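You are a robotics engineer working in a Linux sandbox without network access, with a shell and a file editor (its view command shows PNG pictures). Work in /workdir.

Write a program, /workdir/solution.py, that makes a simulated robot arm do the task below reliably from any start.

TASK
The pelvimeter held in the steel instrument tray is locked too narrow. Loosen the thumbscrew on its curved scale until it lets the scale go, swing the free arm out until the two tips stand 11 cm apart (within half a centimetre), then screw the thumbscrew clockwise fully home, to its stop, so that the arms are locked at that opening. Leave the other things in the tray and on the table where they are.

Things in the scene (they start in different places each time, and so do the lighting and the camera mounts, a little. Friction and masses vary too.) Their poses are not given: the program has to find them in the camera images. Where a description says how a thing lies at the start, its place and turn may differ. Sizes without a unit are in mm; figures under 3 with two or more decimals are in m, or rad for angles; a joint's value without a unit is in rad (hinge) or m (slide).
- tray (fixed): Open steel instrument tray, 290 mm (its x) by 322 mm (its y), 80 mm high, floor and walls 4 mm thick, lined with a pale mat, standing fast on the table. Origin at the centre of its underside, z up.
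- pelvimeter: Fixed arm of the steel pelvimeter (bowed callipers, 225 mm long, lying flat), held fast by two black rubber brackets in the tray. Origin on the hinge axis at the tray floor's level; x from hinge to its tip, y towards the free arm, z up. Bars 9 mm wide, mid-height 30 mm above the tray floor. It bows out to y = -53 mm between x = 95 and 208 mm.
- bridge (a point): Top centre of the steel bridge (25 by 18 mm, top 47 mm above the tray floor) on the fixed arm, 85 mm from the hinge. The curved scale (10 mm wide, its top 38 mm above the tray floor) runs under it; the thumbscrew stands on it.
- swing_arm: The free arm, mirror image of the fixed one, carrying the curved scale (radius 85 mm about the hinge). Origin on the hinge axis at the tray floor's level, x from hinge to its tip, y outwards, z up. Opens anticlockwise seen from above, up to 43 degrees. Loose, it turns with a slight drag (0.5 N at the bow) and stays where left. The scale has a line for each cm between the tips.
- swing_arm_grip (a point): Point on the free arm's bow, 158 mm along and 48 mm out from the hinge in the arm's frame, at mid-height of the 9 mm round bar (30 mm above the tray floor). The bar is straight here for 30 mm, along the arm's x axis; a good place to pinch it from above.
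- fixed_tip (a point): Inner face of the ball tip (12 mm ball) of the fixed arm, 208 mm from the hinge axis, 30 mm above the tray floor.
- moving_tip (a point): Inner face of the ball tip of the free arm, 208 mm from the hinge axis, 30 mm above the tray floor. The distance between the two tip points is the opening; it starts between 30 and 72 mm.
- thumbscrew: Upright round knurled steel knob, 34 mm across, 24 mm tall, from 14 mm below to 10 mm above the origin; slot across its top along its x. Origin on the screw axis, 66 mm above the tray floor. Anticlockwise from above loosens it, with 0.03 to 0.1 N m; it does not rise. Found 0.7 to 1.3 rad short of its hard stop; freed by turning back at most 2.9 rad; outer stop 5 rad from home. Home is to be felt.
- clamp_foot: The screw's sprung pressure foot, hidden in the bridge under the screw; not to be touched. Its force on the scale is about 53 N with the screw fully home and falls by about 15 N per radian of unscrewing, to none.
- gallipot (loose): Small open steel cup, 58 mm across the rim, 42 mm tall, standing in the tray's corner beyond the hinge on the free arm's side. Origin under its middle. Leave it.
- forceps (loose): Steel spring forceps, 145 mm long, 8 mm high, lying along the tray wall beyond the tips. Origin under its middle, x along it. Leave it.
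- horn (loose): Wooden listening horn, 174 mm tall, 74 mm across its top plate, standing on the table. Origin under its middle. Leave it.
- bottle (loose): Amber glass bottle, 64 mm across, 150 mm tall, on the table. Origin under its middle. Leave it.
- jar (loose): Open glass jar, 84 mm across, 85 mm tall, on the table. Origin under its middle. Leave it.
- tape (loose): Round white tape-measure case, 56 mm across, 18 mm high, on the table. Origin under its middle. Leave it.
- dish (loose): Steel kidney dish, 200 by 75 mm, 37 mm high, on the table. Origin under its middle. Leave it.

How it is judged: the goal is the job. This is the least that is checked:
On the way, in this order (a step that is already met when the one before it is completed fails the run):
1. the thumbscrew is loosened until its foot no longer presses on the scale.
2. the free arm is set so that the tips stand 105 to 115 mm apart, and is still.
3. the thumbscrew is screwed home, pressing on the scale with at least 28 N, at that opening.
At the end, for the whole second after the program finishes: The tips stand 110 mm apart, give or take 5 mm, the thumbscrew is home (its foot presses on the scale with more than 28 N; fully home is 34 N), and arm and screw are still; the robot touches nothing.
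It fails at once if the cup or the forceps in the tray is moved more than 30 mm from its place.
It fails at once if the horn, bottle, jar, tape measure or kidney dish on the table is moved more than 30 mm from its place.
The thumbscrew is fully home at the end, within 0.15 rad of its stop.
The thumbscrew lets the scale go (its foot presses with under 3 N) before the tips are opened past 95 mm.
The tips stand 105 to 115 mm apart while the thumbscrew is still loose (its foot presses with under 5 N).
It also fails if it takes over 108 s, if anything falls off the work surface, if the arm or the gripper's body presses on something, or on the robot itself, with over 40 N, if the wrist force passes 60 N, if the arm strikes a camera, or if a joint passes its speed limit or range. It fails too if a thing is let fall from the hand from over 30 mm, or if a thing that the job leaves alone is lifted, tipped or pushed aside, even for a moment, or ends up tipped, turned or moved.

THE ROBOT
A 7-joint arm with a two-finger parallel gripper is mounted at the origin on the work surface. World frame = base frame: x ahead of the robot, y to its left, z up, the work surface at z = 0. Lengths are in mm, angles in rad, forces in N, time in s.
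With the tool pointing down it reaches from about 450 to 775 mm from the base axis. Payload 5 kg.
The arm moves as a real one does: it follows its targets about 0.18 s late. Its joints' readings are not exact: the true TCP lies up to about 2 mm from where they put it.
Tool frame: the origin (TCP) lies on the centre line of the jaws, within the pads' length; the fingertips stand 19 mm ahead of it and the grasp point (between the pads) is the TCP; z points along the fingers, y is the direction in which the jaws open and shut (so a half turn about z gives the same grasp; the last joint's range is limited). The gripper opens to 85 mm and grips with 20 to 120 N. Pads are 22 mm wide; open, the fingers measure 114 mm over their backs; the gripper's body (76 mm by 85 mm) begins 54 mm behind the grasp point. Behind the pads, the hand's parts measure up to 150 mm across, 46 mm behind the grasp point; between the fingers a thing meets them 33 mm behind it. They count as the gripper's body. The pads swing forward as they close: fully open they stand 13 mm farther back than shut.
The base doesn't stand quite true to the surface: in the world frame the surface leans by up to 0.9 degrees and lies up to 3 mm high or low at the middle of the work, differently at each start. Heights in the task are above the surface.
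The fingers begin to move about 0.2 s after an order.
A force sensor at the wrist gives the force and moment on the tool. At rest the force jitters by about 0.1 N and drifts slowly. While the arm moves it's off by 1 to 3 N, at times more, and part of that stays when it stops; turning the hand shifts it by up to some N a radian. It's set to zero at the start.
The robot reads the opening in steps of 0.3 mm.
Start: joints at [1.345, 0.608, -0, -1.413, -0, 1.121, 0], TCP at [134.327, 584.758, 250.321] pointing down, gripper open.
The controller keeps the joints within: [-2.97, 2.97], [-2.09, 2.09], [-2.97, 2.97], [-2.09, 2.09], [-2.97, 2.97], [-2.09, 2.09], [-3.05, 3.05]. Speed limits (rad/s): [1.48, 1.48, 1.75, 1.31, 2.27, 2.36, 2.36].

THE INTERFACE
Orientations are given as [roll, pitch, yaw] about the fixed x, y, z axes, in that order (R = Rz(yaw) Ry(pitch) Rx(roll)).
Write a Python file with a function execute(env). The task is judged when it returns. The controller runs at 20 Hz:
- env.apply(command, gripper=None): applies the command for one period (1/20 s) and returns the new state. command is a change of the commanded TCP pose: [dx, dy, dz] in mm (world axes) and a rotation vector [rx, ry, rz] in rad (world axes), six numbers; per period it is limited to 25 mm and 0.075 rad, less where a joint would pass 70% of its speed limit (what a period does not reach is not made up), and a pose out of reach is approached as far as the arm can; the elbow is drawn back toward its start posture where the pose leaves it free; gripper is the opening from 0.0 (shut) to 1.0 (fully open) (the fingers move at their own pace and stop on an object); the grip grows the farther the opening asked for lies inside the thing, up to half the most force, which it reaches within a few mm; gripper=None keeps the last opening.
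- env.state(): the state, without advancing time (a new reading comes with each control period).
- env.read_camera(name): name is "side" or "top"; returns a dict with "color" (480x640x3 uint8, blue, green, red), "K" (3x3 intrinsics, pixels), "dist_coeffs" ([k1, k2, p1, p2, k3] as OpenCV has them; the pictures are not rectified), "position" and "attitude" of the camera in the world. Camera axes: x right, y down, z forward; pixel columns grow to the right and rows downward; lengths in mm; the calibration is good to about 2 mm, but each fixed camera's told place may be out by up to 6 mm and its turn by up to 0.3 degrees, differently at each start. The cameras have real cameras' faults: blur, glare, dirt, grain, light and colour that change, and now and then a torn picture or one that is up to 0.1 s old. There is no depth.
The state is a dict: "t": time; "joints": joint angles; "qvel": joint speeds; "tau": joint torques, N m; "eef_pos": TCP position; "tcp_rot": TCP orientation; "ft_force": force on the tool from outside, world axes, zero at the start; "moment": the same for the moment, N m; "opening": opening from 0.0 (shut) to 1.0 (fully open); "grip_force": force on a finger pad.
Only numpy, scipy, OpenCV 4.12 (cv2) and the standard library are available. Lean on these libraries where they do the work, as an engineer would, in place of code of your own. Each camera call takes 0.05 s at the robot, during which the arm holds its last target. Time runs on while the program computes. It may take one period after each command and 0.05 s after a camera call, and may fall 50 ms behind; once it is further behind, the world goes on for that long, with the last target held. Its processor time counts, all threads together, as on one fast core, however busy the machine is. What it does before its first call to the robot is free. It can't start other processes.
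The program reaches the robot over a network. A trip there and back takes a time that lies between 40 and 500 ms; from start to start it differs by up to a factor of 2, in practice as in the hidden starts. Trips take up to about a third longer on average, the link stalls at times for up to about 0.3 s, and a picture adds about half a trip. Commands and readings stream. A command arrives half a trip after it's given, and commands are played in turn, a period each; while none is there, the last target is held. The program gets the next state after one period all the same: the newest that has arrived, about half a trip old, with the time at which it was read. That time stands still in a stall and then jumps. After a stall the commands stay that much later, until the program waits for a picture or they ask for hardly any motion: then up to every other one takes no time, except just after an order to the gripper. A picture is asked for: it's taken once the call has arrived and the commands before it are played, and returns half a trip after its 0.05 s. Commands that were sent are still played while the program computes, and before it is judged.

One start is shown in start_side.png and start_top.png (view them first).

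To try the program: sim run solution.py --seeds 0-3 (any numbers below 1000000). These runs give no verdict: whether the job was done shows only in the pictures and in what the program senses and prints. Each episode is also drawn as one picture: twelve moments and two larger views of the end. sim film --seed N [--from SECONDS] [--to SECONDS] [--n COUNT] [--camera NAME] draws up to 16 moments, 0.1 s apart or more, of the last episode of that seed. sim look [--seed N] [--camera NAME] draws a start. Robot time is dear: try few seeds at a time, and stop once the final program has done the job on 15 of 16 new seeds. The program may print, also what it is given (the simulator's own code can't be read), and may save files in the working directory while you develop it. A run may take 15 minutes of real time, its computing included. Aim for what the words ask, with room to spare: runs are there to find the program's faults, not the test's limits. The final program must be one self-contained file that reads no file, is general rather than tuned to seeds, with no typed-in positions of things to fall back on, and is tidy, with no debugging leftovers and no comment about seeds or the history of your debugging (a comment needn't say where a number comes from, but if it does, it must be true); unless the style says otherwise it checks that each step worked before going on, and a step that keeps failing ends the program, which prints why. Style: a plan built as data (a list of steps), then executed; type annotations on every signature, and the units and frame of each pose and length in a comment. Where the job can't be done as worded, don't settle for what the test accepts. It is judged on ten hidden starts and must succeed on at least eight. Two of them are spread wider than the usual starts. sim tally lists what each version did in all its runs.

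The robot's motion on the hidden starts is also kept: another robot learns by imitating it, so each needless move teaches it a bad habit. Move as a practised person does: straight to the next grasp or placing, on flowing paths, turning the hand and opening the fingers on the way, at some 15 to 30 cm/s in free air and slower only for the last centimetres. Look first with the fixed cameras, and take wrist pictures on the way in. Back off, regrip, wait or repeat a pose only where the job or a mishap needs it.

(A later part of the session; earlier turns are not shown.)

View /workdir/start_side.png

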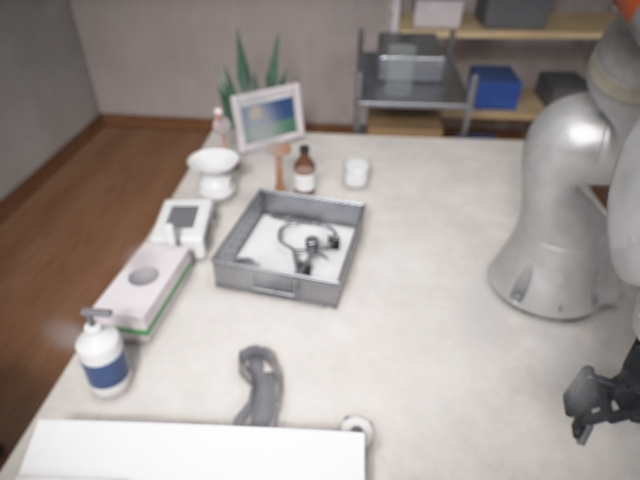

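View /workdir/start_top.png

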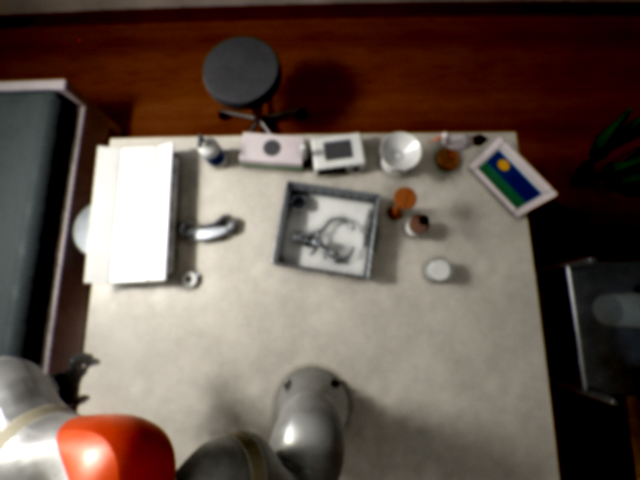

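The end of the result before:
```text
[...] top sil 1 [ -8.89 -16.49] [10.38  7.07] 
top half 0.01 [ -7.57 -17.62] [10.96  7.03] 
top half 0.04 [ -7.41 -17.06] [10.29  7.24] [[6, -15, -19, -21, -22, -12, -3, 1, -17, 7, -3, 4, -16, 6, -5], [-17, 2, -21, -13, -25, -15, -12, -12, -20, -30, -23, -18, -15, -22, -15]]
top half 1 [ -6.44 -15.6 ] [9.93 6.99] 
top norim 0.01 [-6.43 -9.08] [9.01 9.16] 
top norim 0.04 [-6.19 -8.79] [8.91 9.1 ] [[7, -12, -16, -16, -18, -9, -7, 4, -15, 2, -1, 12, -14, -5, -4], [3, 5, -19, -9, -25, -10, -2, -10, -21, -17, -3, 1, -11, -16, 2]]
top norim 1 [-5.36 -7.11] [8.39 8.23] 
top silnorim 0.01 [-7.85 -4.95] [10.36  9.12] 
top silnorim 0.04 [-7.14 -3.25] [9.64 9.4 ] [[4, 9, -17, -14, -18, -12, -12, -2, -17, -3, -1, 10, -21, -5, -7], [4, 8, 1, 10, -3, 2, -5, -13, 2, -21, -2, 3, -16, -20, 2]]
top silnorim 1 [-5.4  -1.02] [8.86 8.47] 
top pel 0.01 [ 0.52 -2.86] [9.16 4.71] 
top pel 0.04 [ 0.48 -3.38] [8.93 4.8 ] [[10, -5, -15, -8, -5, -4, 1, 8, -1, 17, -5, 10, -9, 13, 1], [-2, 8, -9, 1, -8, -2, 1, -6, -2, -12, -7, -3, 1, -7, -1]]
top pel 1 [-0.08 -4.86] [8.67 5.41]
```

```bash
cd /workdir; cat > an2.py <<'E'
import pickle,glob,re,numpy as np,solution as S
np.set_printoptions(precision=2,suppress=True,linewidth=200)
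for f in sorted(glob.glob('runs/res_*.pkl')):
    k=int(re.findall(r'\d+',f)[0]); r=pickle.load(open(f,'rb'));L=pickle.load(open(f'runs/log_{k}.pkl','rb'));K=r['marks'][-1][2]
    F=[l for l in L if l[3]=='FeelKnob']; i=[l[2]['grip_force']>.2 for l in F].index(True)
    W=np.array([[*l[2]['ft_force'],*l[2]['moment']] for l in F]); b=W[max(i-6,0):i].mean(0); j=i+np.argmax([l[2]['grip_force'] for l in F[i:i+14]]); l=F[j]
    yaw=l[0][3]; w=W[j]-b; fx,fy=S.turned(w[:2],-yaw); tr=S.turned(K-l[2]['eef_pos'][:2],-yaw); op=l[2]['opening']*85
    B=[l for l in L if l[3]=='Grip' and l[1]<15]; ob=[l[2]['opening']*85 for l in B if l[2]['grip_force']>.2][0]
    print(k,'true',tr,'lever %.1f corr %.1f across %.2f'%(1000*w[5]/fy,(1000*w[5]+np.sign(fy)*op/2*fx)/fy,np.sign(fy)*(op-34)/2+fy/25),'F',np.array([fx,fy,w[2]]),'M0 %.3f'%b[5],'bar op %.1f'%ob)
E
python3 an2.py; python3 show.py runs/log_18.pkl 125 185 2
```

```text
0 true [-0.47 -4.46] lever -2.0 corr -0.6 across -4.32 F [  1.15 -17.58  13.09] M0 -0.017 bar op 8.3
1 true [12.41 -1.9 ] lever 11.2 corr 10.7 across -1.75 F [ -0.34 -13.55   6.91] M0 -0.015 bar op 15.5
11 true [-1.48  7.01] lever 1.9 corr -1.0 across 6.92 F [-1.97 15.57  5.21] M0 0.004 bar op 12.9
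12 true [2.59 4.76] lever 2.6 corr 2.3 across 4.78 F [-0.18 12.49  5.26] M0 0.004 bar op 8.6
16 true [-10.83   6.08] lever -4.9 corr -8.7 across 6.34 F [-2.42 14.47  5.52] M0 -0.019 bar op 11.8
18 true [7.15 1.9 ] lever 13.7 corr 8.4 across 1.79 F [-1.27  4.49  1.69] M0 -0.020 bar op 8.3
19 true [ 4.94 -3.24] lever 5.9 corr 6.1 across -3.03 F [  0.15 -15.56  10.71] M0 -0.001 bar op 8.3
2 true [ 9.16 -2.04] lever 10.4 corr 9.8 across -1.93 F [ -0.49 -14.75   9.92] M0 0.004 bar op 8.8
26 true [2.84 4.74] lever 5.7 corr 3.3 across 4.69 F [-1.95 16.86  1.93] M0 -0.004 bar op 8.6
27 true [-2.98 -4.9 ] lever -2.6 corr -1.5 across -4.66 F [  0.84 -16.07  10.26] M0 -0.006 bar op 8.6
3 true [-6.7  -2.02] lever -6.7 corr -6.7 across -1.75 F [ -0.03 -13.66   7.69] M0 -0.000 bar op 11.8
31 true [-5.7  -2.48] lever -5.9 corr -4.8 across -2.20 F [  1.26 -21.37  15.08] M0 0.004 bar op 10.4
5 true [1.43 5.09] lever 0.8 corr 2.4 across 5.33 F [ 0.93 12.78  3.09] M0 -0.070 bar op 11.8
6 true [-2.88 -4.23] lever -4.0 corr -2.3 across -4.06 F [  1.43 -17.9   14.07] M0 0.040 bar op 8.3
9 true [ 5.15 -1.85] lever 5.2 corr 6.0 across -1.97 F [  0.67 -15.73  10.85] M0 0.015 bar op 10.4
125 7.67 [452.24  10.88  74.00  -1.35] 39.5| [ 0.00  0.01 -0.00] -1.35 op45.0 gf0 [ 0.40 -0.60  0.30] -0.017 q7 1.05 FeelKnob
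127 7.77 [452.24  10.88  74.00  -1.35] 38.4| [-0.00  0.00 -0.00] -1.35 op43.9 gf0 [ 0.20 -0.40  0.00] -0.019 q7 1.05 FeelKnob
129 7.87 [452.24  10.88  74.00  -1.35] 37.3| [-0.00  0.00  0.00] -1.35 op42.8 gf0 [ 0.30 -0.50  0.20] -0.018 q7 1.05 FeelKnob
131 7.97 [452.44  10.92  74.00  -1.35] 36.5| [-0.19 -0.04 -0.00] -1.35 op41.8 gf0 [ 0.30 -0.50  0.10] -0.020 q7 1.05 FeelKnob
133 8.07 [452.83  11.01  74.00  -1.35] 36.5| [-0.58 -0.13 -0.00] -1.35 op40.7 gf0 [ 0.30 -0.50  0.10] -0.023 q7 1.05 FeelKnob
135 8.17 [453.22  11.10  74.00  -1.35] 36.5| [-0.97 -0.22 -0.00] -1.35 op39.6 gf0 [ 0.40 -0.50  0.20] -0.021 q7 1.05 FeelKnob
137 8.26 [453.61  11.19  74.00  -1.35] 36.5| [-1.36 -0.30  0.00] -1.35 op38.8 gf0 [ 0.40 -0.50  0.20] -0.018 q7 1.05 FeelKnob
139 8.37 [454.00  11.28  74.00  -1.35] 36.5| [-1.49 -0.34  0.06] -1.35 op37.5 gf2 [4.90 1.70 2.00] 0.037 q7 1.05 FeelKnob
141 8.47 [454.30  11.34  74.00  -1.35] 36.5| [-1.38 -0.31  0.13] -1.35 op36.7 gf2 [5.20 2.10 2.70] 0.038 q7 1.05 FeelKnob
143 8.57 [454.38  11.36  74.00  -1.35] 36.5| [-1.24 -0.26  0.09] -1.35 op36.4 gf1 [2.80 0.70 1.30] 0.000 q7 1.05 FeelKnob
145 8.67 [454.44  11.17  74.00  -1.35] 36.5| [-1.15 -0.05  0.02] -1.35 op36.4 gf0 [ 0.80 -0.10  0.40] -0.016 q7 1.06 FeelKnob
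147 8.77 [455.11   8.20  74.00  -1.35] 36.5| [-1.53  2.99 -0.00] -1.35 op36.4 gf0 [ 0.80 -0.30  0.10] -0.034 q7 1.07 FeelKnob
149 8.87 [455.79   5.24  74.00  -1.35] 36.5| [-1.85  6.02 -0.01] -1.35 op36.4 gf0 [ 1.00 -0.50 -0.30] -0.036 q7 1.08 FeelKnob
151 8.95 [455.84   5.05  74.00  -1.35] 32.3| [-1.68  6.26 -0.01] -1.35 op36.4 gf0 [ 0.70 -0.70  0.20] -0.036 q7 1.08 Grip
153 9.07 [455.84   5.05  74.00  -1.35] 32.3| [-1.51  6.23 -0.01] -1.35 op36.4 gf0 [ 0.90 -0.40  0.00] -0.041 q7 1.09 Grip
155 9.17 [455.84   5.05  74.00  -1.35] 32.3| [-1.23  5.20 -0.01] -1.35 op36.4 gf0 [1.30 0.10 0.20] -0.047 q7 1.10 Grip
157 9.27 [455.84   5.05  74.00  -1.35] 32.3| [-0.67  2.89 -0.01] -1.35 op36.4 gf0 [ 0.90 -0.30  0.50] -0.022 q7 1.10 Grip
159 9.37 [455.84   5.05  74.00  -1.35] 32.3| [-0.27  1.17 -0.00] -1.35 op36.4 gf0 [ 0.80 -0.60  0.30] -0.029 q7 1.10 Grip
161 9.47 [455.84   5.05  74.00  -1.35] 32.3| [-0.10  0.42 -0.00] -1.35 op35.1 gf0 [ 0.70 -0.60  0.30] -0.027 q7 1.10 Grip
163 9.55 [455.85   5.14  74.00  -1.35] 32.3| [0.10 0.20 0.13] -1.35 op32.9 gf33 [0.30 2.90 6.80] -0.011 q7 1.10 Unscrew
165 9.65 [455.87   5.26  74.00  -1.33] 32.3| [0.07 0.07 0.13] -1.35 op32.9 gf33 [0.20 3.50 7.20] -0.025 q7 1.10 Unscrew
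167 9.77 [455.89   5.35  74.00  -1.29] 32.3| [ 0.06 -0.03  0.12] -1.35 op32.9 gf33 [0.10 3.80 7.00] -0.032 q7 1.10 Unscrew
169 9.87 [455.90   5.40  74.00  -1.20] 32.3| [ 0.05 -0.08  0.13] -1.35 op32.9 gf33 [-0.10  4.00  7.20] -0.029 q7 1.10 Unscrew
171 9.97 [455.91   5.43  74.00  -1.09] 32.3| [ 0.05 -0.10  0.13] -1.35 op32.9 gf33 [-0.10  3.30  7.50] -0.043 q7 1.10 Unscrew
173 10.07 [455.91   5.47  74.00  -0.96] 32.3| [ 0.04 -0.06  0.12] -1.34 op32.9 gf33 [-0.20  3.30  7.30] -0.060 q7 1.10 Unscrew
175 10.17 [455.90   5.50  74.00  -0.83] 32.3| [ 0.00 -0.06  0.10] -1.32 op32.9 gf33 [-1.20  2.00  8.10] -0.109 q7 1.08 Unscrew
177 10.26 [455.87   5.52  74.00  -0.70] 32.3| [ 0.00 -0.06  0.09] -1.28 op32.9 gf33 [-1.70  1.00  8.90] -0.077 q7 1.05 Unscrew
179 10.37 [455.82   5.52  74.00  -0.57] 32.3| [-0.03 -0.06  0.07] -1.19 op32.9 gf33 [-3.30  0.90 11.20] -0.091 q7 0.99 Unscrew
181 10.46 [455.74   5.50  74.00  -0.44] 32.3| [-0.03 -0.05  0.05] -1.09 op32.9 gf33 [-3.20 -0.90 13.30] -0.079 q7 0.92 Unscrew
183 10.57 [455.66   5.48  74.00  -0.31] 32.3| [-0.07 -0.06  0.03] -0.96 op32.9 gf33 [-5.40 -1.00 14.90] -0.082 q7 0.82 Unscrew
```

```bash
cd /workdir; cp solution.py sol_v1.py; cat > solution.py <<'E'
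"""Reset the pelvimeter to 11 cm: loosen the thumbscrew, swing the free arm out, screw it home.

The cameras give the instrument's place, its turn and its opening. Their calibration leaves several
mm of doubt, so the screw axis is then found by touch and the swing is laid out from that axis.

Lengths are in mm, angles in rad, forces in N, moments in N m, times in s. Frames (all z up):
  world  the robot's base frame.
  tray   origin at the centre of the tray's underside, x along its long walls towards the
         pelvimeter's tips, y towards the free arm.
  hinge  the tray frame moved to the hinge axis: the fixed arm's frame.
  arm    the hinge frame turned by the opening angle: the free arm's frame.
A hand pose is [x, y, z, yaw] of the TCP in the world, the tool pointing down.
A tray pose is [x, y, yaw] of the tray frame in the world.
"""
from dataclasses import dataclass, field
from typing import Any, Protocol

import cv2
import numpy as np
from scipy import ndimage
from scipy.spatial.transform import Rotation

Array = np.ndarray

# ---- Shape of the tray and of the pelvimeter that is bracketed into it ----
TRAY_HALF = np.array([161.0, 145.0])  # mm, half size, tray frame
TRAY_HEIGHT = 80.0  # mm above the table
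WALL = 4.0  # mm, thickness of walls and floor
HINGE = np.array([-105.3, -39.7])  # mm, hinge axis, tray frame
KNOB = np.array([84.4, -9.8])  # mm, screw axis, hinge frame
KNOB_WIDTH = 34.0  # mm
KNOB_BOTTOM, KNOB_TOP = 56.0, 80.0  # mm above the table
BAR_WIDTH = 9.0  # mm
BAR_HEIGHT = 34.0  # mm above the table, centre line
ARM_LINE = np.array([(0, 0), (95, 11), (106, 20), (119, 35), (131, 44), (143, 48), (173, 48),
                     (187, 42), (200, 29), (208, 6)], float)  # mm, centre line, arm frame
BRACKETS = np.array([(39.0, -2.6), (158.5, -46.5)])  # mm, centres, hinge frame
BRACKET_HALF = np.array([8.0, 13.5])  # mm, half size, hinge frame
BOW_GRIP = np.array([158.0, 48.0])  # mm, where the free arm is pinched, arm frame
TIP_RADIUS = 208.0  # mm from the hinge axis

# ---- The job ----
START_GAPS = (30.0, 72.0)  # mm between the tips, least and most at the start
GOAL_GAP = 110.0  # mm between the tips
UNSCREW = 3.2  # rad; 2.9 always frees the scale, and the outer stop is at least 3.7 away
HOME_RANGE = (0.7, 1.3)  # rad clockwise from the screw's start to its stop
STOP_MOMENT = 0.38  # N m; more than the thread takes, less than makes the pads slip

# ---- The robot ----
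PERIOD = 0.05  # s
FULL_OPENING = 85.0  # mm
PAD_HALF_WIDTH = 11.0  # mm
FINGER_STIFFNESS = 25.0  # N/mm, sideways, between the TCP and a thing held
SHOULDER_Z, UPPER_ARM, FOREARM, WRIST_TO_TCP = 360.0, 420.0, 400.0, 281.0  # mm
LEAST_SPAN = 420.0  # mm from shoulder to wrist, the elbow just short of its limit
WRIST_RANGE = 2.75  # rad, the part of the last joint's range that moves are planned in
SPEED = 290.0  # mm/s in free air
TURN_RATE = 1.3  # rad/s of the hand's yaw
ELBOW_RATE = 0.8  # rad/s; the controller drops what is asked beyond 0.92
KNOB_GRIP_Z = 74.0  # mm, world z of the TCP holding the knob
BAR_GRIP_Z = 42.0  # mm, world z of the TCP holding the bar
CLEAR_Z = 118.0  # mm, world z of the TCP with the fingertips clear of knob and rim
FORCE_LIMIT = 40.0  # N at the wrist; a move is broken off beyond this
TRIES = 3  # of each step


class StepFailed(Exception):
    """A step's check did not pass; the message says why."""


def require(condition: bool, why: str) -> None:
    if not condition:
        raise StepFailed(why)


def direction(angle: float | Array) -> Array:
    return np.stack([np.cos(angle), np.sin(angle)], -1)


def turned(points: Array, angle: float) -> Array:
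    """Plane points turned anticlockwise about the origin."""
    c, s = np.cos(angle), np.sin(angle)
    return points @ np.array([[c, s], [-s, c]])


def azimuth(point: Array) -> float:
    """Bearing of a world point from the base. The last joint stands at this less the hand's yaw."""
    return float(np.arctan2(point[1], point[0]))


def gap_angle(gap: float) -> float:
    """Opening angle at which the tips stand `gap` mm apart."""
    return float(2 * np.arcsin(gap / 2 / TIP_RADIUS))


# ================================ Seeing ================================

CORNERS = np.array([(1, -1), (1, 1), (-1, 1), (-1, -1)], float)
BLUR = {"side": 1.3, "top": 1.7}  # pixels
Solid = tuple[float, Array]  # darkness (pale 0, steel 1); convex point set, mm, tray frame


def at_height(points: Array, z: float) -> Array:
    return np.concatenate([points, np.full(points.shape[:-1] + (1,), z)], -1)


def prism(outline: Array, low: float, high: float) -> Array:
    return np.vstack([at_height(outline, low), at_height(outline, high)])


def bar(a: Array, b: Array) -> Array:
    """A length of the pelvimeter's round bar from a to b."""
    across = turned(b - a, np.pi / 2) / np.linalg.norm(b - a)
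    ring = direction(np.arange(8) * np.pi / 4) @ np.array([[*across, 0], [0, 0, 1]]) * BAR_WIDTH / 2
    return np.vstack([ring + [*a, BAR_HEIGHT], ring + [*b, BAR_HEIGHT]])


def pelvimeter_solids(angle: float) -> list[Solid]:
    """Brackets, arms, scale, bridge and knob at an opening angle, from the bottom up."""
    brackets = [prism(HINGE + centre + CORNERS * BRACKET_HALF, WALL, BAR_HEIGHT) for centre in BRACKETS]
    steel = [bar(a, b) for line in (HINGE + ARM_LINE * [1, -1], HINGE + turned(ARM_LINE, angle))
             for a, b in zip(line, line[1:])]
    arc = direction(angle + np.linspace(0.15, -0.98, 7))
    scale = at_height(HINGE + np.stack([80.0 * arc, 90.0 * arc], 1), 41.0)
    steel += [np.vstack(pair) for pair in zip(scale, scale[1:])]
    steel.append(prism(HINGE + KNOB + CORNERS * [12.5, 9.0], BAR_HEIGHT, 51.0))
    circle = direction(np.arange(12) * np.pi / 6) * KNOB_WIDTH / 2
    steel.append(prism(HINGE + KNOB + circle, KNOB_BOTTOM, KNOB_TOP))
    return [(1.6, points) for points in brackets] + [(1.0, points) for points in steel]


def slopes(image: Array) -> Array:
    return np.stack([cv2.Sobel(image, -1, 1, 0, scale=1 / 8),
                     cv2.Sobel(image, -1, 0, 1, scale=1 / 8)], -1)


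class View:
    """One picture, and the means to compare the model with it."""

    def __init__(self, env: Any, name: str) -> None:
        shot = env.read_camera(name)
        self.blur = BLUR[name]
        self.matrix, self.radial = np.asarray(shot["K"]), shot["dist_coeffs"][:2]
        self.eye = np.asarray(shot["position"], float)  # mm, world
        self.axes = Rotation.from_euler("xyz", shot["attitude"]).as_matrix()
        self.grey = np.log(cv2.cvtColor(shot["color"], cv2.COLOR_BGR2GRAY).astype(np.float32) + 30)
        edges = slopes(cv2.GaussianBlur(self.grey, (0, 0), 0.7))
        contrast = np.sqrt(cv2.GaussianBlur((edges ** 2).sum(-1), (0, 0), 3) + 0.02 ** 2)
        self.edges = edges / contrast[..., None]

    def project(self, points: Array) -> Array:
        """Pixels of world points (mm)."""
        rays = (points - self.eye) @ self.axes
        flat = rays[..., :2] / rays[..., 2:]
        r2 = (flat ** 2).sum(-1, keepdims=True)
        flat = flat * (1 + self.radial[0] * r2 + self.radial[1] * r2 ** 2)
        return flat * np.diag(self.matrix)[:2] + self.matrix[:2, 2]

    def project_tray(self, pose: Array, points: Array) -> Array:
        """Pixels of tray-frame points (mm) with the tray at `pose`."""
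        flat = pose[:2] + turned(points[..., :2], pose[2])
        return self.project(np.concatenate([flat, points[..., 2:]], -1))

    def eye_in_tray(self, pose: Array) -> Array:
        """The camera's xy (mm) in the tray frame."""
        return turned(self.eye[:2] - pose[:2], -pose[2])

    def draw(self, pose: Array, angle: float, wall_darkness: float) -> tuple[Array, Array]:
        """The edges that the model would show, and the pixel of their top left corner."""
        outer, inner = CORNERS * TRAY_HALF, CORNERS * (TRAY_HALF - WALL)
        far, near = [], []
        for ends in ([0, 1], [1, 2], [2, 3], [3, 0]):
            normal = CORNERS[ends].mean(0)
            in_front = self.eye_in_tray(pose) @ normal > np.abs(normal) @ TRAY_HALF
            wall = prism(np.vstack([outer[ends], inner[ends]]), 0.0, TRAY_HEIGHT)
            (near if in_front else far).append((wall_darkness, wall))
        outline = self.project_tray(pose, prism(outer, 0.0, TRAY_HEIGHT))
        corner = np.floor(outline.min(0)) - 6
        size = (np.ceil(outline.max(0)) + 6 - corner).astype(int)
        fine = 3  # drawn this much finer than the picture
        image = np.zeros(size[::-1] * fine, np.float32)
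        for darkness, points in far + pelvimeter_solids(angle) + near:
            pixels = (self.project_tray(pose, points) - corner + 0.5) * fine - 0.5
            cv2.fillConvexPoly(image, cv2.convexHull(np.int32(pixels * 16)), -darkness, shift=4)
        image = cv2.resize(image, size.tolist(), interpolation=cv2.INTER_AREA)
        return slopes(cv2.GaussianBlur(image, (0, 0), self.blur)), corner

    def match(self, pose: Array, angle: float, reach: int, walls: bool) -> tuple[float, Array]:
        """Slide the model, with or without the tray's walls, up to `reach` pixels from `pose`.
        Returns the best correlation and the tray pose that has it."""
        model, corner = self.draw(pose, angle, 1.0 if walls else 0.0)
        size = (model.shape[1] + 2 * reach, model.shape[0] + 2 * reach)
        seen = cv2.warpAffine(self.edges, np.c_[np.eye(2), reach - corner], size)
        scores = cv2.matchTemplate(seen, model, cv2.TM_CCORR_NORMED)
        fine = 5  # the peak is found this much finer than a pixel
        scores = cv2.resize(scores, None, fx=fine, fy=fine, interpolation=cv2.INTER_CUBIC)
        _, score, _, peak = cv2.minMaxLoc(scores)
        centre = np.r_[pose[:2], BAR_HEIGHT]
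        pixels_per_mm = self.project(centre + np.eye(3)[:2]) - self.project(centre)
        shift = np.linalg.solve(pixels_per_mm.T, (np.array(peak) + 0.5) / fine - 0.5 - reach)
        return score, pose + np.r_[shift, 0.0]

    def wall_sharpness(self, pose: Array, axis: int, sign: int, turns: Array) -> Array:
        """How sharply one wall's lines add up along it, for each turn of the tray from `pose`.
        The wall lies at `sign` times the half size along `axis`. Glints and shadows run along
        the wall too, so all its lines count, light or dark."""
        eye, rise = self.eye_in_tray(pose), TRAY_HEIGHT / self.eye[2]
        rim, half_length = sign * TRAY_HALF[axis], TRAY_HALF[1 - axis]
        foot = rim + (eye[axis] - rim) * rise  # mm, tray frame: where the foot shows at rim height
        across = np.arange(min(foot, rim) - 14.0, max(foot, rim) + 14.0)
        ends = np.array([-half_length, half_length])
        first, last = np.clip(ends + (eye[1 - axis] - ends) * rise, *ends)
        along = np.arange(first + 8.0, last - 8.0, 2.0)
        grid = np.stack(np.meshgrid(across, along, indexing="ij"), -1)[..., ::1 - 2 * axis]
        pixels = self.project_tray(pose, at_height(grid, TRAY_HEIGHT))
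        strip = ndimage.map_coordinates(self.grey, [pixels[..., 1], pixels[..., 0]], prefilter=False)
        lines = np.tanh(np.gradient(strip, axis=0) / 0.04) * np.sqrt(np.hanning(len(across)))[:, None]
        waves = 2 * np.pi * np.fft.rfftfreq(256)[:40, None]  # rad/mm
        spectrum = np.fft.rfft(lines, 256, axis=0)[:40] * np.sqrt(waves)
        shears = np.exp(1j * (2 * axis - 1) * turns[:, None, None] * waves * (along - along.mean()))
        sharpness = (np.abs((spectrum * shears).sum(2)) ** 2).sum(1)
        return sharpness / sharpness.max()


def rim_candidates(views: list[View]) -> list[Array]:
    """Tray poses at which a rectangle of the rim's size shows best in all the views."""
    cell, count = 5.0, 200  # mm; cells each way
    middle = np.array([600.0, 0.0])  # mm, world: middle of the square searched, ahead of the arm
    offsets = (np.arange(count) - count / 2) * cell
    plane = at_height(middle + np.stack(np.meshgrid(offsets, offsets), -1), TRAY_HEIGHT)
    maps = [cv2.remap(view.grey, view.project(plane).astype(np.float32), None, cv2.INTER_LINEAR,
                      borderMode=cv2.BORDER_REPLICATE) for view in views]
    maps = [cv2.GaussianBlur(image, (0, 0), 0.7) for image in maps]
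    half_x, half_y = np.round(TRAY_HALF / cell).astype(int).tolist()
    peaks = []
    for yaw in np.radians(np.arange(0.0, 180.0, 2.0)):
        spin = cv2.getRotationMatrix2D((count / 2, count / 2), np.degrees(yaw), 1.0)
        votes = np.zeros((count, count), np.float32)
        for image in maps:
            square = cv2.warpAffine(image, spin, (count, count), borderMode=cv2.BORDER_REPLICATE)
            upright = np.abs(cv2.Sobel(square, -1, 1, 0)) - np.abs(cv2.Sobel(square, -1, 0, 1))
            ends = np.sqrt(cv2.blur(np.sqrt(np.clip(upright, 0, 1)), (3, 2 * half_y)) + 1e-4)
            sides = np.sqrt(cv2.blur(np.sqrt(np.clip(-upright, 0, 1)), (2 * half_x, 3)) + 1e-4)
            for sign in (-1, 1):
                votes += np.roll(ends, sign * half_x, 1) + np.roll(sides, sign * half_y, 0)
        _, vote, _, peak = cv2.minMaxLoc(votes)
        peaks.append((vote, *(middle + turned(offsets[list(peak)], yaw)), yaw))
    distinct = []
    for _, x, y, yaw in sorted(peaks, reverse=True):
        if len(distinct) < 3 and all(abs(np.sin(yaw - other[2])) > 0.15 for other in distinct):
            distinct.append((x, y, yaw))
    return [np.array([x, y, yaw - flip]) for x, y, yaw in distinct for flip in (0.0, np.pi)]


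def tray_yaw(side: View, top: View, pose: Array) -> float:
    """The tray's yaw from its walls. Those running away from the side camera count most: they show
    sharpest, and a lean of the table hardly skews them."""
    turns = np.radians(np.arange(-3.5, 3.51, 0.05))
    sight = side.eye_in_tray(pose) / np.linalg.norm(side.eye_in_tray(pose))
    total = sum(weight * view.wall_sharpness(pose, axis, sign, turns)
                for axis in (0, 1) for sign in (-1, 1)
                for view, weight in ((side, sight[1 - axis] ** 2), (top, 0.3)))
    require(0 < total.argmax() < len(turns) - 1, "the tray's walls do not show clearly")
    return float(pose[2] + turns[total.argmax()])


def locate(side: View, top: View) -> tuple[Array, float]:
    """The tray pose and the pelvimeter's opening angle."""
    angles = np.linspace(*map(gap_angle, START_GAPS), 11)
    score, pose = 0.0, np.zeros(3)
    for candidate in rim_candidates([side, top]):
        (a, found), (b, _) = (view.match(candidate, angles.mean(), 14, True) for view in (side, top))
        if a + b > score:
            score, pose = a + b, found
    require(score > 0.45, "the tray does not show in the pictures")
    pose[2] = tray_yaw(side, top, pose)
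    score, from_side, angle = max(((*side.match(pose, angle, 6, False), angle) for angle in angles),
                                  key=lambda fit: fit[0])
    require(score > 0.1, "the pelvimeter does not show in the tray")
    _, from_top = top.match(from_side, angle, 8, False)
    # The side view is the better across its line of sight, the top view along it.
    sight = azimuth(from_side[:2] - side.eye[:2])
    shift = turned(turned(from_top[:2] - from_side[:2], -sight) * [0.6, 0.15], sight)
    return from_side + np.r_[shift, 0.0], float(angle)


@dataclass
class Pelvimeter:
    """What is known of the instrument; the steps keep it up to date."""
    knob: Array = field(default_factory=lambda: np.full(2, np.nan))  # mm, world xy of the screw axis
    yaw: float = np.nan  # rad, the hinge frame in the world
    angle: float = np.nan  # rad, opening angle
    unscrewed: float = 0.0  # rad anticlockwise from where the screw was found

    def bow(self, angle: float) -> Array:
        """World xy (mm) of the free arm's grip point at an opening angle."""
        return self.knob + turned(turned(BOW_GRIP, angle) - KNOB, self.yaw)

    def bow_yaw(self) -> float:
        """The more anticlockwise hand yaw that pinches the bow and leaves room to swing it."""
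        room = WRIST_RANGE - (gap_angle(GOAL_GAP) - self.angle)
        lowest = azimuth(self.bow(self.angle)) + room - np.pi
        return lowest + (self.yaw + self.angle - lowest) % np.pi


# ================================ Moving ================================

def ticks(duration: float) -> Array:
    """The ends of the control periods that cover `duration`."""
    return np.arange(1, np.ceil(duration / PERIOD) + 1) * PERIOD


def progress(time: float, cruise: float, ramp: float) -> float:
    """Share of a move done at `time`: it lasts cruise + ramp, easing in and out over `ramp`."""
    def run_up(t: float) -> float:
        u = np.clip(t / ramp, 0.0, 1.0)
        return ramp * (u ** 3 - u ** 4 / 2) + max(t - ramp, 0.0)
    return (run_up(time) - run_up(time - cruise)) / cruise


def wrist_span(poses: Array) -> Array:
    """Distance (mm) from shoulder to wrist at hand poses, the tool upright."""
    return np.linalg.norm(poses[..., :3] + [0.0, 0.0, WRIST_TO_TCP - SHOULDER_Z], axis=-1)


def elbow_angle(poses: Array) -> Array:
    cosine = (wrist_span(poses) ** 2 - UPPER_ARM ** 2 - FOREARM ** 2) / (2 * UPPER_ARM * FOREARM)
    return np.arccos(np.clip(cosine, -1.0, 1.0))


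def attitude(pose: Array) -> Rotation:
    """The hand's turn at a pose. Too near the base for the elbow, the wrist leans out a little."""
    lean = max(LEAST_SPAN - wrist_span(pose), 0.0) / WRIST_TO_TCP
    tangent = np.r_[direction(azimuth(pose) + np.pi / 2), 0.0]
    return Rotation.from_rotvec(lean * tangent) * Rotation.from_euler("z", pose[3])


def hop(start: Array, goal: Array) -> Array:
    """Hand poses, one a period: up, across and down in one flowing move that curves round the base."""
    first, last = (np.array([np.hypot(*pose[:2]), azimuth(pose), pose[3]]) for pose in (start, goal))
    length = np.hypot(last[0] - first[0], (last[1] - first[1]) * (last[0] + first[0]) / 2)
    summit = max(start[2], CLEAR_Z)
    rise, drop = summit - start[2], summit - goal[2]
    ramp = 0.45  # s
    up, down = max(rise / SPEED, 0.25), max(drop / (0.6 * SPEED), 0.4)
    set_off = 0.6 * (up + ramp) if rise > 1.0 else 0.0
    across = max(length / SPEED, abs(last[2] - first[2]) / TURN_RATE, ramp)
    while True:
        sink = set_off + across + ramp - 0.4 * (down + ramp)
        poses = []
        for t in ticks(sink + down + ramp):
            radius, bearing, yaw = first + (last - first) * progress(t - set_off, across, ramp)
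            z = start[2] + rise * progress(t, up, ramp) - drop * progress(t - sink, down, ramp)
            poses.append([*radius * direction(bearing), z, yaw])
        if np.abs(np.diff(elbow_angle(np.array(poses)))).max() <= ELBOW_RATE * PERIOD or across > 4.0:
            return np.array(poses)
        across *= 1.1


class Hand:
    """Streams targets to the robot and reads its senses."""

    def __init__(self, env: Any) -> None:
        self.env = env
        self.state = env.state()
        self.target = np.r_[self.state["eef_pos"], self.state["tcp_rot"][2]]  # hand pose
        self.free_wrench = np.zeros(4)  # what the sensor reads while nothing is touched
        self.orbit: list[tuple[float, Array]] = []  # (yaw, relaxed place) since the last grip

    @property
    def place(self) -> Array:
        """Measured world xy of the TCP, mm."""
        return np.asarray(self.state["eef_pos"][:2])

    @property
    def relaxed_place(self) -> Array:
        """World xy (mm) at which the TCP would be free of side load from what it touches."""
        return self.place + self.wrench[:2] / FINGER_STIFFNESS

    @property
    def opening(self) -> float:
        """Measured opening, mm."""
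        return self.state["opening"] * FULL_OPENING

    @property
    def touching(self) -> bool:
        return self.state["grip_force"] > 0.2

    @property
    def wrench(self) -> Array:
        """Contact force (world axes) and moment about z."""
        return np.r_[self.state["ft_force"], self.state["moment"][2]] - self.free_wrench

    def send(self, target: Array | None = None, opening: float | None = None) -> None:
        """One control period towards a hand pose, with a new opening (mm) if one is given."""
        target = self.target if target is None else target
        turn = (attitude(target) * attitude(self.target).inv()).as_rotvec()
        self.state = self.env.apply(np.r_[target[:3] - self.target[:3], turn],
                                    None if opening is None else opening / FULL_OPENING)
        self.target = target.copy()
        if not self.touching:
            self.free_wrench += 0.25 * self.wrench

    def check_force(self) -> None:
        force = np.linalg.norm(self.state["ft_force"])
        require(force < FORCE_LIMIT, f"the hand met {force:.0f} N")

    def travel(self, goal: Array, opening: float) -> None:
        """Go to a hand pose, setting the opening (mm) while clear of the tray, and see it arrive."""
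        for target in hop(self.target, goal):
            self.send(target, opening if target[2] > CLEAR_Z - 10.0 else None)
            if target[2] <= self.state["eef_pos"][2]:  # a rise out of trouble is never broken off
                self.check_force()
        for _ in ticks(2.0):
            miss = goal[:3] - self.state["eef_pos"]
            if np.linalg.norm(miss[:2]) < 1.0 and abs(miss[2]) < 20.0:
                return
            self.send()
        self.target[:3] = self.state["eef_pos"]
        raise StepFailed(f"the hand stopped {np.linalg.norm(miss):.0f} mm from its goal")

    def shift(self, change: Array, duration: float) -> None:
        """A short straight move; `change` is in mm, world axes."""
        start = self.target
        for t in ticks(duration):
            self.send(start + np.r_[change, 0.0] * progress(t, duration / 2, duration / 2))

    def fit_orbit(self) -> tuple[Array, Array]:
        """A knob held off centre leads the TCP round the screw axis. Returns that axis (world xy)
        and the TCP's offset from it at yaw 0 (world axes), both in mm."""
        yaws, places = map(np.array, zip(*self.orbit))
        rows = np.vstack([np.c_[np.ones(len(yaws)), np.exp(1j * yaws)], [0.0, 0.25]])
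        fit = np.linalg.lstsq(rows, np.r_[places @ [1, 1j], 0.0], rcond=None)[0]  # last row: offset ~ 0
        axis, offset = np.c_[fit.real, fit.imag]
        return axis, offset

    def twist(self, yaw: float) -> None:
        """One period of turning the knob to a hand yaw, following the orbit that it leads."""
        self.orbit.append((self.state["tcp_rot"][2], self.relaxed_place))
        axis, offset = self.fit_orbit()
        place = self.target[:2] + 0.4 * (axis + turned(offset, yaw) - self.target[:2])
        self.send(np.r_[place, self.target[2], yaw])
        self.check_force()
        require(self.touching, "the knob slipped out of the fingers")


# ================================ Steps ================================

class Step(Protocol):
    def run(self, hand: Hand, job: Pelvimeter) -> None:
        """Do the step and check it. After StepFailed it can be run again."""


@dataclass(frozen=True)
class Look:
    """Find the pelvimeter with the fixed cameras."""

    def run(self, hand: Hand, job: Pelvimeter) -> None:
        pose, job.angle = locate(View(hand.env, "side"), View(hand.env, "top"))
        job.knob = pose[:2] + turned(HINGE + KNOB, pose[2])
        job.yaw = pose[2]


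@dataclass(frozen=True)
class ReachKnob:
    """Straddle the knob, wound up so that the last joint can turn it through `turn`."""
    turn: float  # rad, anticlockwise
    opening: float  # mm

    def run(self, hand: Hand, job: Pelvimeter) -> None:
        # Unscrewing is to end at the yaw that the bow needs next.
        wanted = job.bow_yaw() - self.turn if self.turn > 0 else hand.target[3]
        low, high = azimuth(job.knob) + np.array([-WRIST_RANGE, WRIST_RANGE])
        yaw = np.clip(wanted, low - min(self.turn, 0.0), high - max(self.turn, 0.0))
        hand.travel(np.r_[job.knob, KNOB_GRIP_Z, yaw], self.opening)


@dataclass(frozen=True)
class FeelKnob:
    """Close gently until one pad meets the knob, and centre the hand on what it feels.

    The opening at the touch gives the knob's place across the jaws, the moment its place along them.
    """
    rate: float  # mm/s at which the opening narrows
    lead: float  # mm by which the order may run ahead of the measured opening; bounds the force

    def run(self, hand: Hand, job: Pelvimeter) -> None:
        pads, jaw = direction(hand.target[3] + np.array([0.0, np.pi / 2]))
        self.close_until_touch(hand, jaw)
        side = np.sign(hand.wrench[:2] @ jaw)
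        across = hand.relaxed_place @ jaw + side * (hand.opening - KNOB_WIDTH) / 2
        centred = hand.target + np.r_[(across - hand.target[:2] @ jaw) * jaw, 0.0, 0.0]
        loads = []  # (force across the jaws, its moment in N mm)
        for _ in ticks(1.5):
            push, drag = hand.wrench[:2] @ jaw, hand.wrench[:2] @ pads
            if side * push < 2.0:
                break
            loads.append((push, 1000 * hand.wrench[3] + side * hand.opening / 2 * drag))
            hand.send(hand.target + 0.5 * (centred - hand.target))
        pushes, moments = np.array(loads).T
        along = float(np.clip(pushes @ moments / (pushes @ pushes), -PAD_HALF_WIDTH, PAD_HALF_WIDTH))
        job.knob = centred[:2] + along * pads
        hand.shift(np.r_[job.knob - hand.target[:2], 0.0], 0.3)
        require(abs(along) < PAD_HALF_WIDTH - 1.5, "the knob met the edge of a pad")

    def close_until_touch(self, hand: Hand, jaw: Array) -> None:
        """Stop short of the knob's width and go on sideways, so that only one pad can touch."""
        narrowest, order, crept = KNOB_WIDTH + 2.5, hand.opening, 0.0  # mm
        for _ in ticks(8.0):
            if hand.touching and abs(hand.wrench[:2] @ jaw) > 3.0:
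                return
            order = max(order - self.rate * PERIOD, min(order, hand.opening - self.lead), narrowest)
            behind = np.linalg.norm(hand.target[:2] - hand.place)
            creep = 0.2 if order == narrowest and behind < 2.0 else 0.0  # mm
            crept += creep
            require(crept < 10.0, "the knob is not between the fingers")
            hand.send(hand.target + np.r_[creep * jaw, 0.0, 0.0], order)
        raise StepFailed("the knob was not felt")


@dataclass(frozen=True)
class Grip:
    """Close on a thing and see that both pads hold it."""
    width: float  # mm
    squeeze: float  # mm less than the width that is asked for

    def run(self, hand: Hand, job: Pelvimeter) -> None:
        hand.orbit.clear()
        for _ in ticks(2.5):
            hand.send(opening=self.width - self.squeeze)
            if hand.state["grip_force"] > 5.0 and hand.opening < self.width:
                return
        raise StepFailed(f"the fingers stopped at {hand.opening:.1f} mm without a hold")


@dataclass(frozen=True)
class Release:
    """Open until the pads are free."""
    opening: float  # mm

    def run(self, hand: Hand, job: Pelvimeter) -> None:
        for _ in ticks(2.0):
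            hand.send(opening=self.opening)
            if not hand.touching:
                return
        raise StepFailed("the fingers did not come free")


@dataclass(frozen=True)
class Unscrew:
    """Turn the knob back, and take the screw axis from the orbit that the hand is led along."""
    turn: float  # rad

    def run(self, hand: Hand, job: Pelvimeter) -> None:
        yaw, done = hand.target[3], job.unscrewed
        cruise, ramp = max((self.turn - done) / TURN_RATE, 0.5), 0.5  # s
        for t in ticks(cruise + ramp):
            job.unscrewed = done + (self.turn - done) * progress(t, cruise, ramp)
            hand.twist(yaw + job.unscrewed - done)
            require(hand.wrench[3] > -STOP_MOMENT, "the screw does not turn with the hand")
        job.knob, _ = hand.fit_orbit()


@dataclass(frozen=True)
class ReachBow:
    """Straddle the straight part of the free arm's bow."""
    opening: float  # mm

    def run(self, hand: Hand, job: Pelvimeter) -> None:
        hand.travel(np.r_[job.bow(job.angle), BAR_GRIP_Z, job.bow_yaw()], self.opening)


@dataclass(frozen=True)
class Swing:
    """Carry the pinched arm round the hinge until the tips stand `gap` apart."""
    gap: float  # mm
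    rate: float  # rad/s

    def run(self, hand: Hand, job: Pelvimeter) -> None:
        first, goal, yaw = job.angle, gap_angle(self.gap), hand.target[3]
        cruise, ramp = max(abs(goal - first) / self.rate, 0.4), 0.5  # s
        for t in ticks(cruise + ramp):
            job.angle = first + (goal - first) * progress(t, cruise, ramp)
            hand.send(np.r_[job.bow(job.angle), BAR_GRIP_Z, yaw + job.angle - first])
            hand.check_force()
        outwards = direction(job.yaw + goal + np.pi / 2)
        for _ in ticks(1.5):
            require(hand.touching and abs(hand.opening - BAR_WIDTH) < 2.5, "the free arm slipped out")
            if abs((hand.relaxed_place - job.bow(goal)) @ outwards) < 1.0:
                return
            hand.send()
        raise StepFailed("the free arm did not reach its opening")


@dataclass(frozen=True)
class ScrewHome:
    """Turn the knob clockwise, slowly where its stop may be, until the stop is felt."""
    slow_rate: float  # rad/s

    def run(self, hand: Hand, job: Pelvimeter) -> None:
        rate, felt = 0.0, 0
        while felt < 2:
            require(job.unscrewed > -HOME_RANGE[1] - 0.55, "the screw's stop was not felt")
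            free_run = max(job.unscrewed + HOME_RANGE[0] - 0.1, 0.0)
            rate = min(rate + 3.0 * PERIOD, TURN_RATE, np.sqrt(self.slow_rate ** 2 + 4.0 * free_run))
            job.unscrewed -= rate * PERIOD
            hand.twist(hand.target[3] - rate * PERIOD)
            felt = felt + 1 if hand.wrench[3] > STOP_MOMENT else 0
        require(job.unscrewed < -HOME_RANGE[0] + 0.15, "the screw jammed short of home")


@dataclass(frozen=True)
class Withdraw:
    """Lift the hand straight out of the tray."""
    height: float  # mm, world z of the TCP

    def run(self, hand: Hand, job: Pelvimeter) -> None:
        hand.shift(np.array([0.0, 0.0, max(self.height - hand.target[2], 0.0)]), 0.8)
        for _ in ticks(1.5):
            if hand.state["eef_pos"][2] > CLEAR_Z and not hand.touching:
                return
            hand.send()
        raise StepFailed("the hand did not come clear")


PLAN: list[Step] = [
    Look(),
    ReachKnob(turn=UNSCREW, opening=62.0),
    FeelKnob(rate=12.0, lead=6.5),
    Grip(width=KNOB_WIDTH, squeeze=1.7),
    Unscrew(turn=UNSCREW),
    Release(opening=52.0),
    ReachBow(opening=52.0),
    Grip(width=BAR_WIDTH, squeeze=1.1),
    Swing(gap=GOAL_GAP, rate=0.45),
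    Release(opening=24.0),  # no wider: the tray's wall is near
    ReachKnob(turn=-(UNSCREW + HOME_RANGE[1] + 0.35), opening=48.0),
    Grip(width=KNOB_WIDTH, squeeze=1.9),
    ScrewHome(slow_rate=0.45),
    Release(opening=48.0),
    Withdraw(height=150.0),
]


def attempt(step: Step, hand: Hand, job: Pelvimeter) -> bool:
    """Run a step until it passes its check, TRIES times at most."""
    for _ in range(TRIES):
        try:
            step.run(hand, job)
            return True
        except StepFailed as failure:
            print(f"{step}: {failure}")
    return False


def execute(env: Any) -> None:
    cv2.setNumThreads(1)
    hand, job = Hand(env), Pelvimeter()
    for step in PLAN:
        if not attempt(step, hand, job):
            print(f"Stopped: {step} failed {TRIES} times.")
            for way_out in (Release(min(hand.opening + 15.0, FULL_OPENING)), Withdraw(height=150.0)):
                attempt(way_out, hand, job)
            return
    print("Done: the arm is set and the screw is home.")
E
sed -i 's/h.lift()/Withdraw(150).run(h,j)/' hook.py
cat > ev4.py <<'E'
from ev import *
import time
cv2.setNumThreads(1)
rec=[]
om=S.View.match
def m(s,*a):
    r=om(s,*a); rec.append(r[0]); return r
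S.View.match=m
R=[];tr={}
for k,side,top,K,yaw in cases(): tr[k]=(K,yaw)
P=pickle.load(open('poses.pkl','rb'));T=pickle.load(open('trays.pkl','rb'))
for k in range(32):
    sh=pickle.load(open(f'data/g{k}.pkl','rb'))[:2]; rec.clear(); t=time.process_time()
    p,a=S.locate(S.View(Env(sh),'side'),S.View(Env(sh),'top')); t=time.process_time()-t
    c=np.sort(np.reshape(rec[:12],(6,2)).sum(1))[::-1]; e=''
    if k in tr: e=np.r_[p[:2]+S.turned(S.HINGE+S.KNOB,p[2])-tr[k][0],np.degrees(p[2]-tr[k][1])];R.append(e)
    print(k,c[:2],'pel %.2f min %.2f top %.2f'%(max(rec[12:23]),min(rec[12:23]),rec[23]),'th %.1f/%.1f'%(np.degrees(a),np.degrees(P[k][1][3])),'dyaw %.2f'%np.degrees(p[2]-(T[k][0][2]+T[k][1][2])/2+np.pi/2),'%.2fs'%t,e)
print(np.mean(R,0),np.std(R,0))
E
OPENBLAS_NUM_THREADS=1 python3 ev4.py
```

```text
0 [1.02 0.87] pel 0.35 min 0.20 top 0.26 th 17.6/18.0 dyaw 0.39 0.90s [ 1.2  -0.64  0.24]
1 [1.06 0.85] pel 0.25 min 0.17 top 0.28 th 11.8/12.4 dyaw -0.17 0.76s [-1.39  4.59  0.34]
2 [0.97 0.7 ] pel 0.27 min 0.18 top 0.21 th 14.1/14.6 dyaw 0.28 0.76s [10.15 -0.57  0.24]
3 [0.97 0.87] pel 0.31 min 0.18 top 0.28 th 9.4/8.9 dyaw 0.32 0.71s [ 2.58 -5.62  0.17]
4 [1.   0.79] pel 0.31 min 0.21 top 0.25 th 15.3/14.9 dyaw 0.63 0.87s 
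5 [0.73 0.63] pel 0.24 min 0.15 top 0.25 th 9.4/10.7 dyaw 0.23 0.78s [ 0.73 -0.76  0.11]
6 [0.68 0.58] pel 0.31 min 0.20 top 0.25 th 19.9/19.4 dyaw 0.10 0.73s [ 1.19 -6.27  0.56]
7 [1.02 0.77] pel 0.32 min 0.21 top 0.24 th 11.8/11.9 dyaw 0.07 0.80s 
8 [0.96 0.89] pel 0.35 min 0.18 top 0.23 th 18.8/17.4 dyaw -0.00 0.74s 
9 [0.8  0.66] pel 0.26 min 0.17 top 0.19 th 17.6/16.1 dyaw -0.36 0.72s [2.82 4.78 0.41]
10 [1.19 0.87] pel 0.36 min 0.25 top 0.29 th 14.1/14.2 dyaw 0.35 0.77s 
11 [0.87 0.79] pel 0.26 min 0.14 top 0.20 th 9.4/11.9 dyaw 0.54 0.73s [ 3.97 -3.73  0.79]
12 [0.84 0.69] pel 0.26 min 0.16 top 0.22 th 12.9/13.6 dyaw 0.78 0.77s [2.46 0.09 0.55]
13 [0.9  0.79] pel 0.25 min 0.14 top 0.23 th 9.4/9.8 dyaw 0.35 0.77s 
14 [1.01 0.82] pel 0.26 min 0.17 top 0.26 th 16.4/15.5 dyaw -0.56 0.74s 
15 [1.02 0.8 ] pel 0.26 min 0.16 top 0.23 th 15.3/15.3 dyaw -0.09 0.76s 
16 [0.93 0.75] pel 0.27 min 0.18 top 0.25 th 16.4/16.1 dyaw -0.10 0.73s [  4.11 -10.65   0.22]
17 [1.01 0.81] pel 0.31 min 0.22 top 0.26 th 12.9/11.5 dyaw 0.20 0.73s 
18 [0.94 0.77] pel 0.26 min 0.15 top 0.23 th 19.9/19.3 dyaw 0.31 0.78s [1.57 3.39 0.13]
19 [0.95 0.73] pel 0.28 min 0.17 top 0.22 th 11.8/11.3 dyaw 0.26 0.86s [ 7.28 -1.13  0.31]
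20 [1.03 0.75] pel 0.34 min 0.24 top 0.23 th 12.9/12.9 dyaw 0.30 0.80s 
21 [1.09 0.84] pel 0.33 min 0.22 top 0.23 th 15.3/15.0 dyaw 0.20 0.89s 
22 [0.73 0.55] pel 0.28 min 0.19 top 0.22 th 14.1/13.0 dyaw 0.12 0.80s 
23 [1.09 0.84] pel 0.33 min 0.22 top 0.23 th 15.3/15.7 dyaw 0.45 0.89s 
24 [1.08 0.8 ] pel 0.34 min 0.25 top 0.23 th 14.1/14.6 dyaw -0.17 0.83s 
25 [0.82 0.68] pel 0.27 min 0.16 top 0.25 th 8.3/8.5 dyaw -0.09 0.74s 
26 [0.91 0.79] pel 0.30 min 0.17 top 0.28 th 17.6/16.8 dyaw 0.08 0.73s [1.13 0.81 0.7 ]
27 [0.76 0.66] pel 0.32 min 0.19 top 0.18 th 18.8/19.6 dyaw -0.30 0.80s [ 2.14 -8.6   0.01]
28 [0.76 0.63] pel 0.25 min 0.17 top 0.14 th 8.3/9.4 dyaw -0.09 0.82s 
29 [1.   0.93] pel 0.33 min 0.17 top 0.23 th 9.4/8.7 dyaw -0.39 0.76s 
30 [0.91 0.77] pel 0.28 min 0.18 top 0.22 th 17.6/18.3 dyaw -0.17 0.74s 
31 [0.96 0.77] pel 0.30 min 0.21 top 0.22 th 15.3/15.5 dyaw 0.37 0.74s [-0.09 -5.4   0.11]
[ 2.66 -1.98  0.32] [2.79 4.48 0.22]
```

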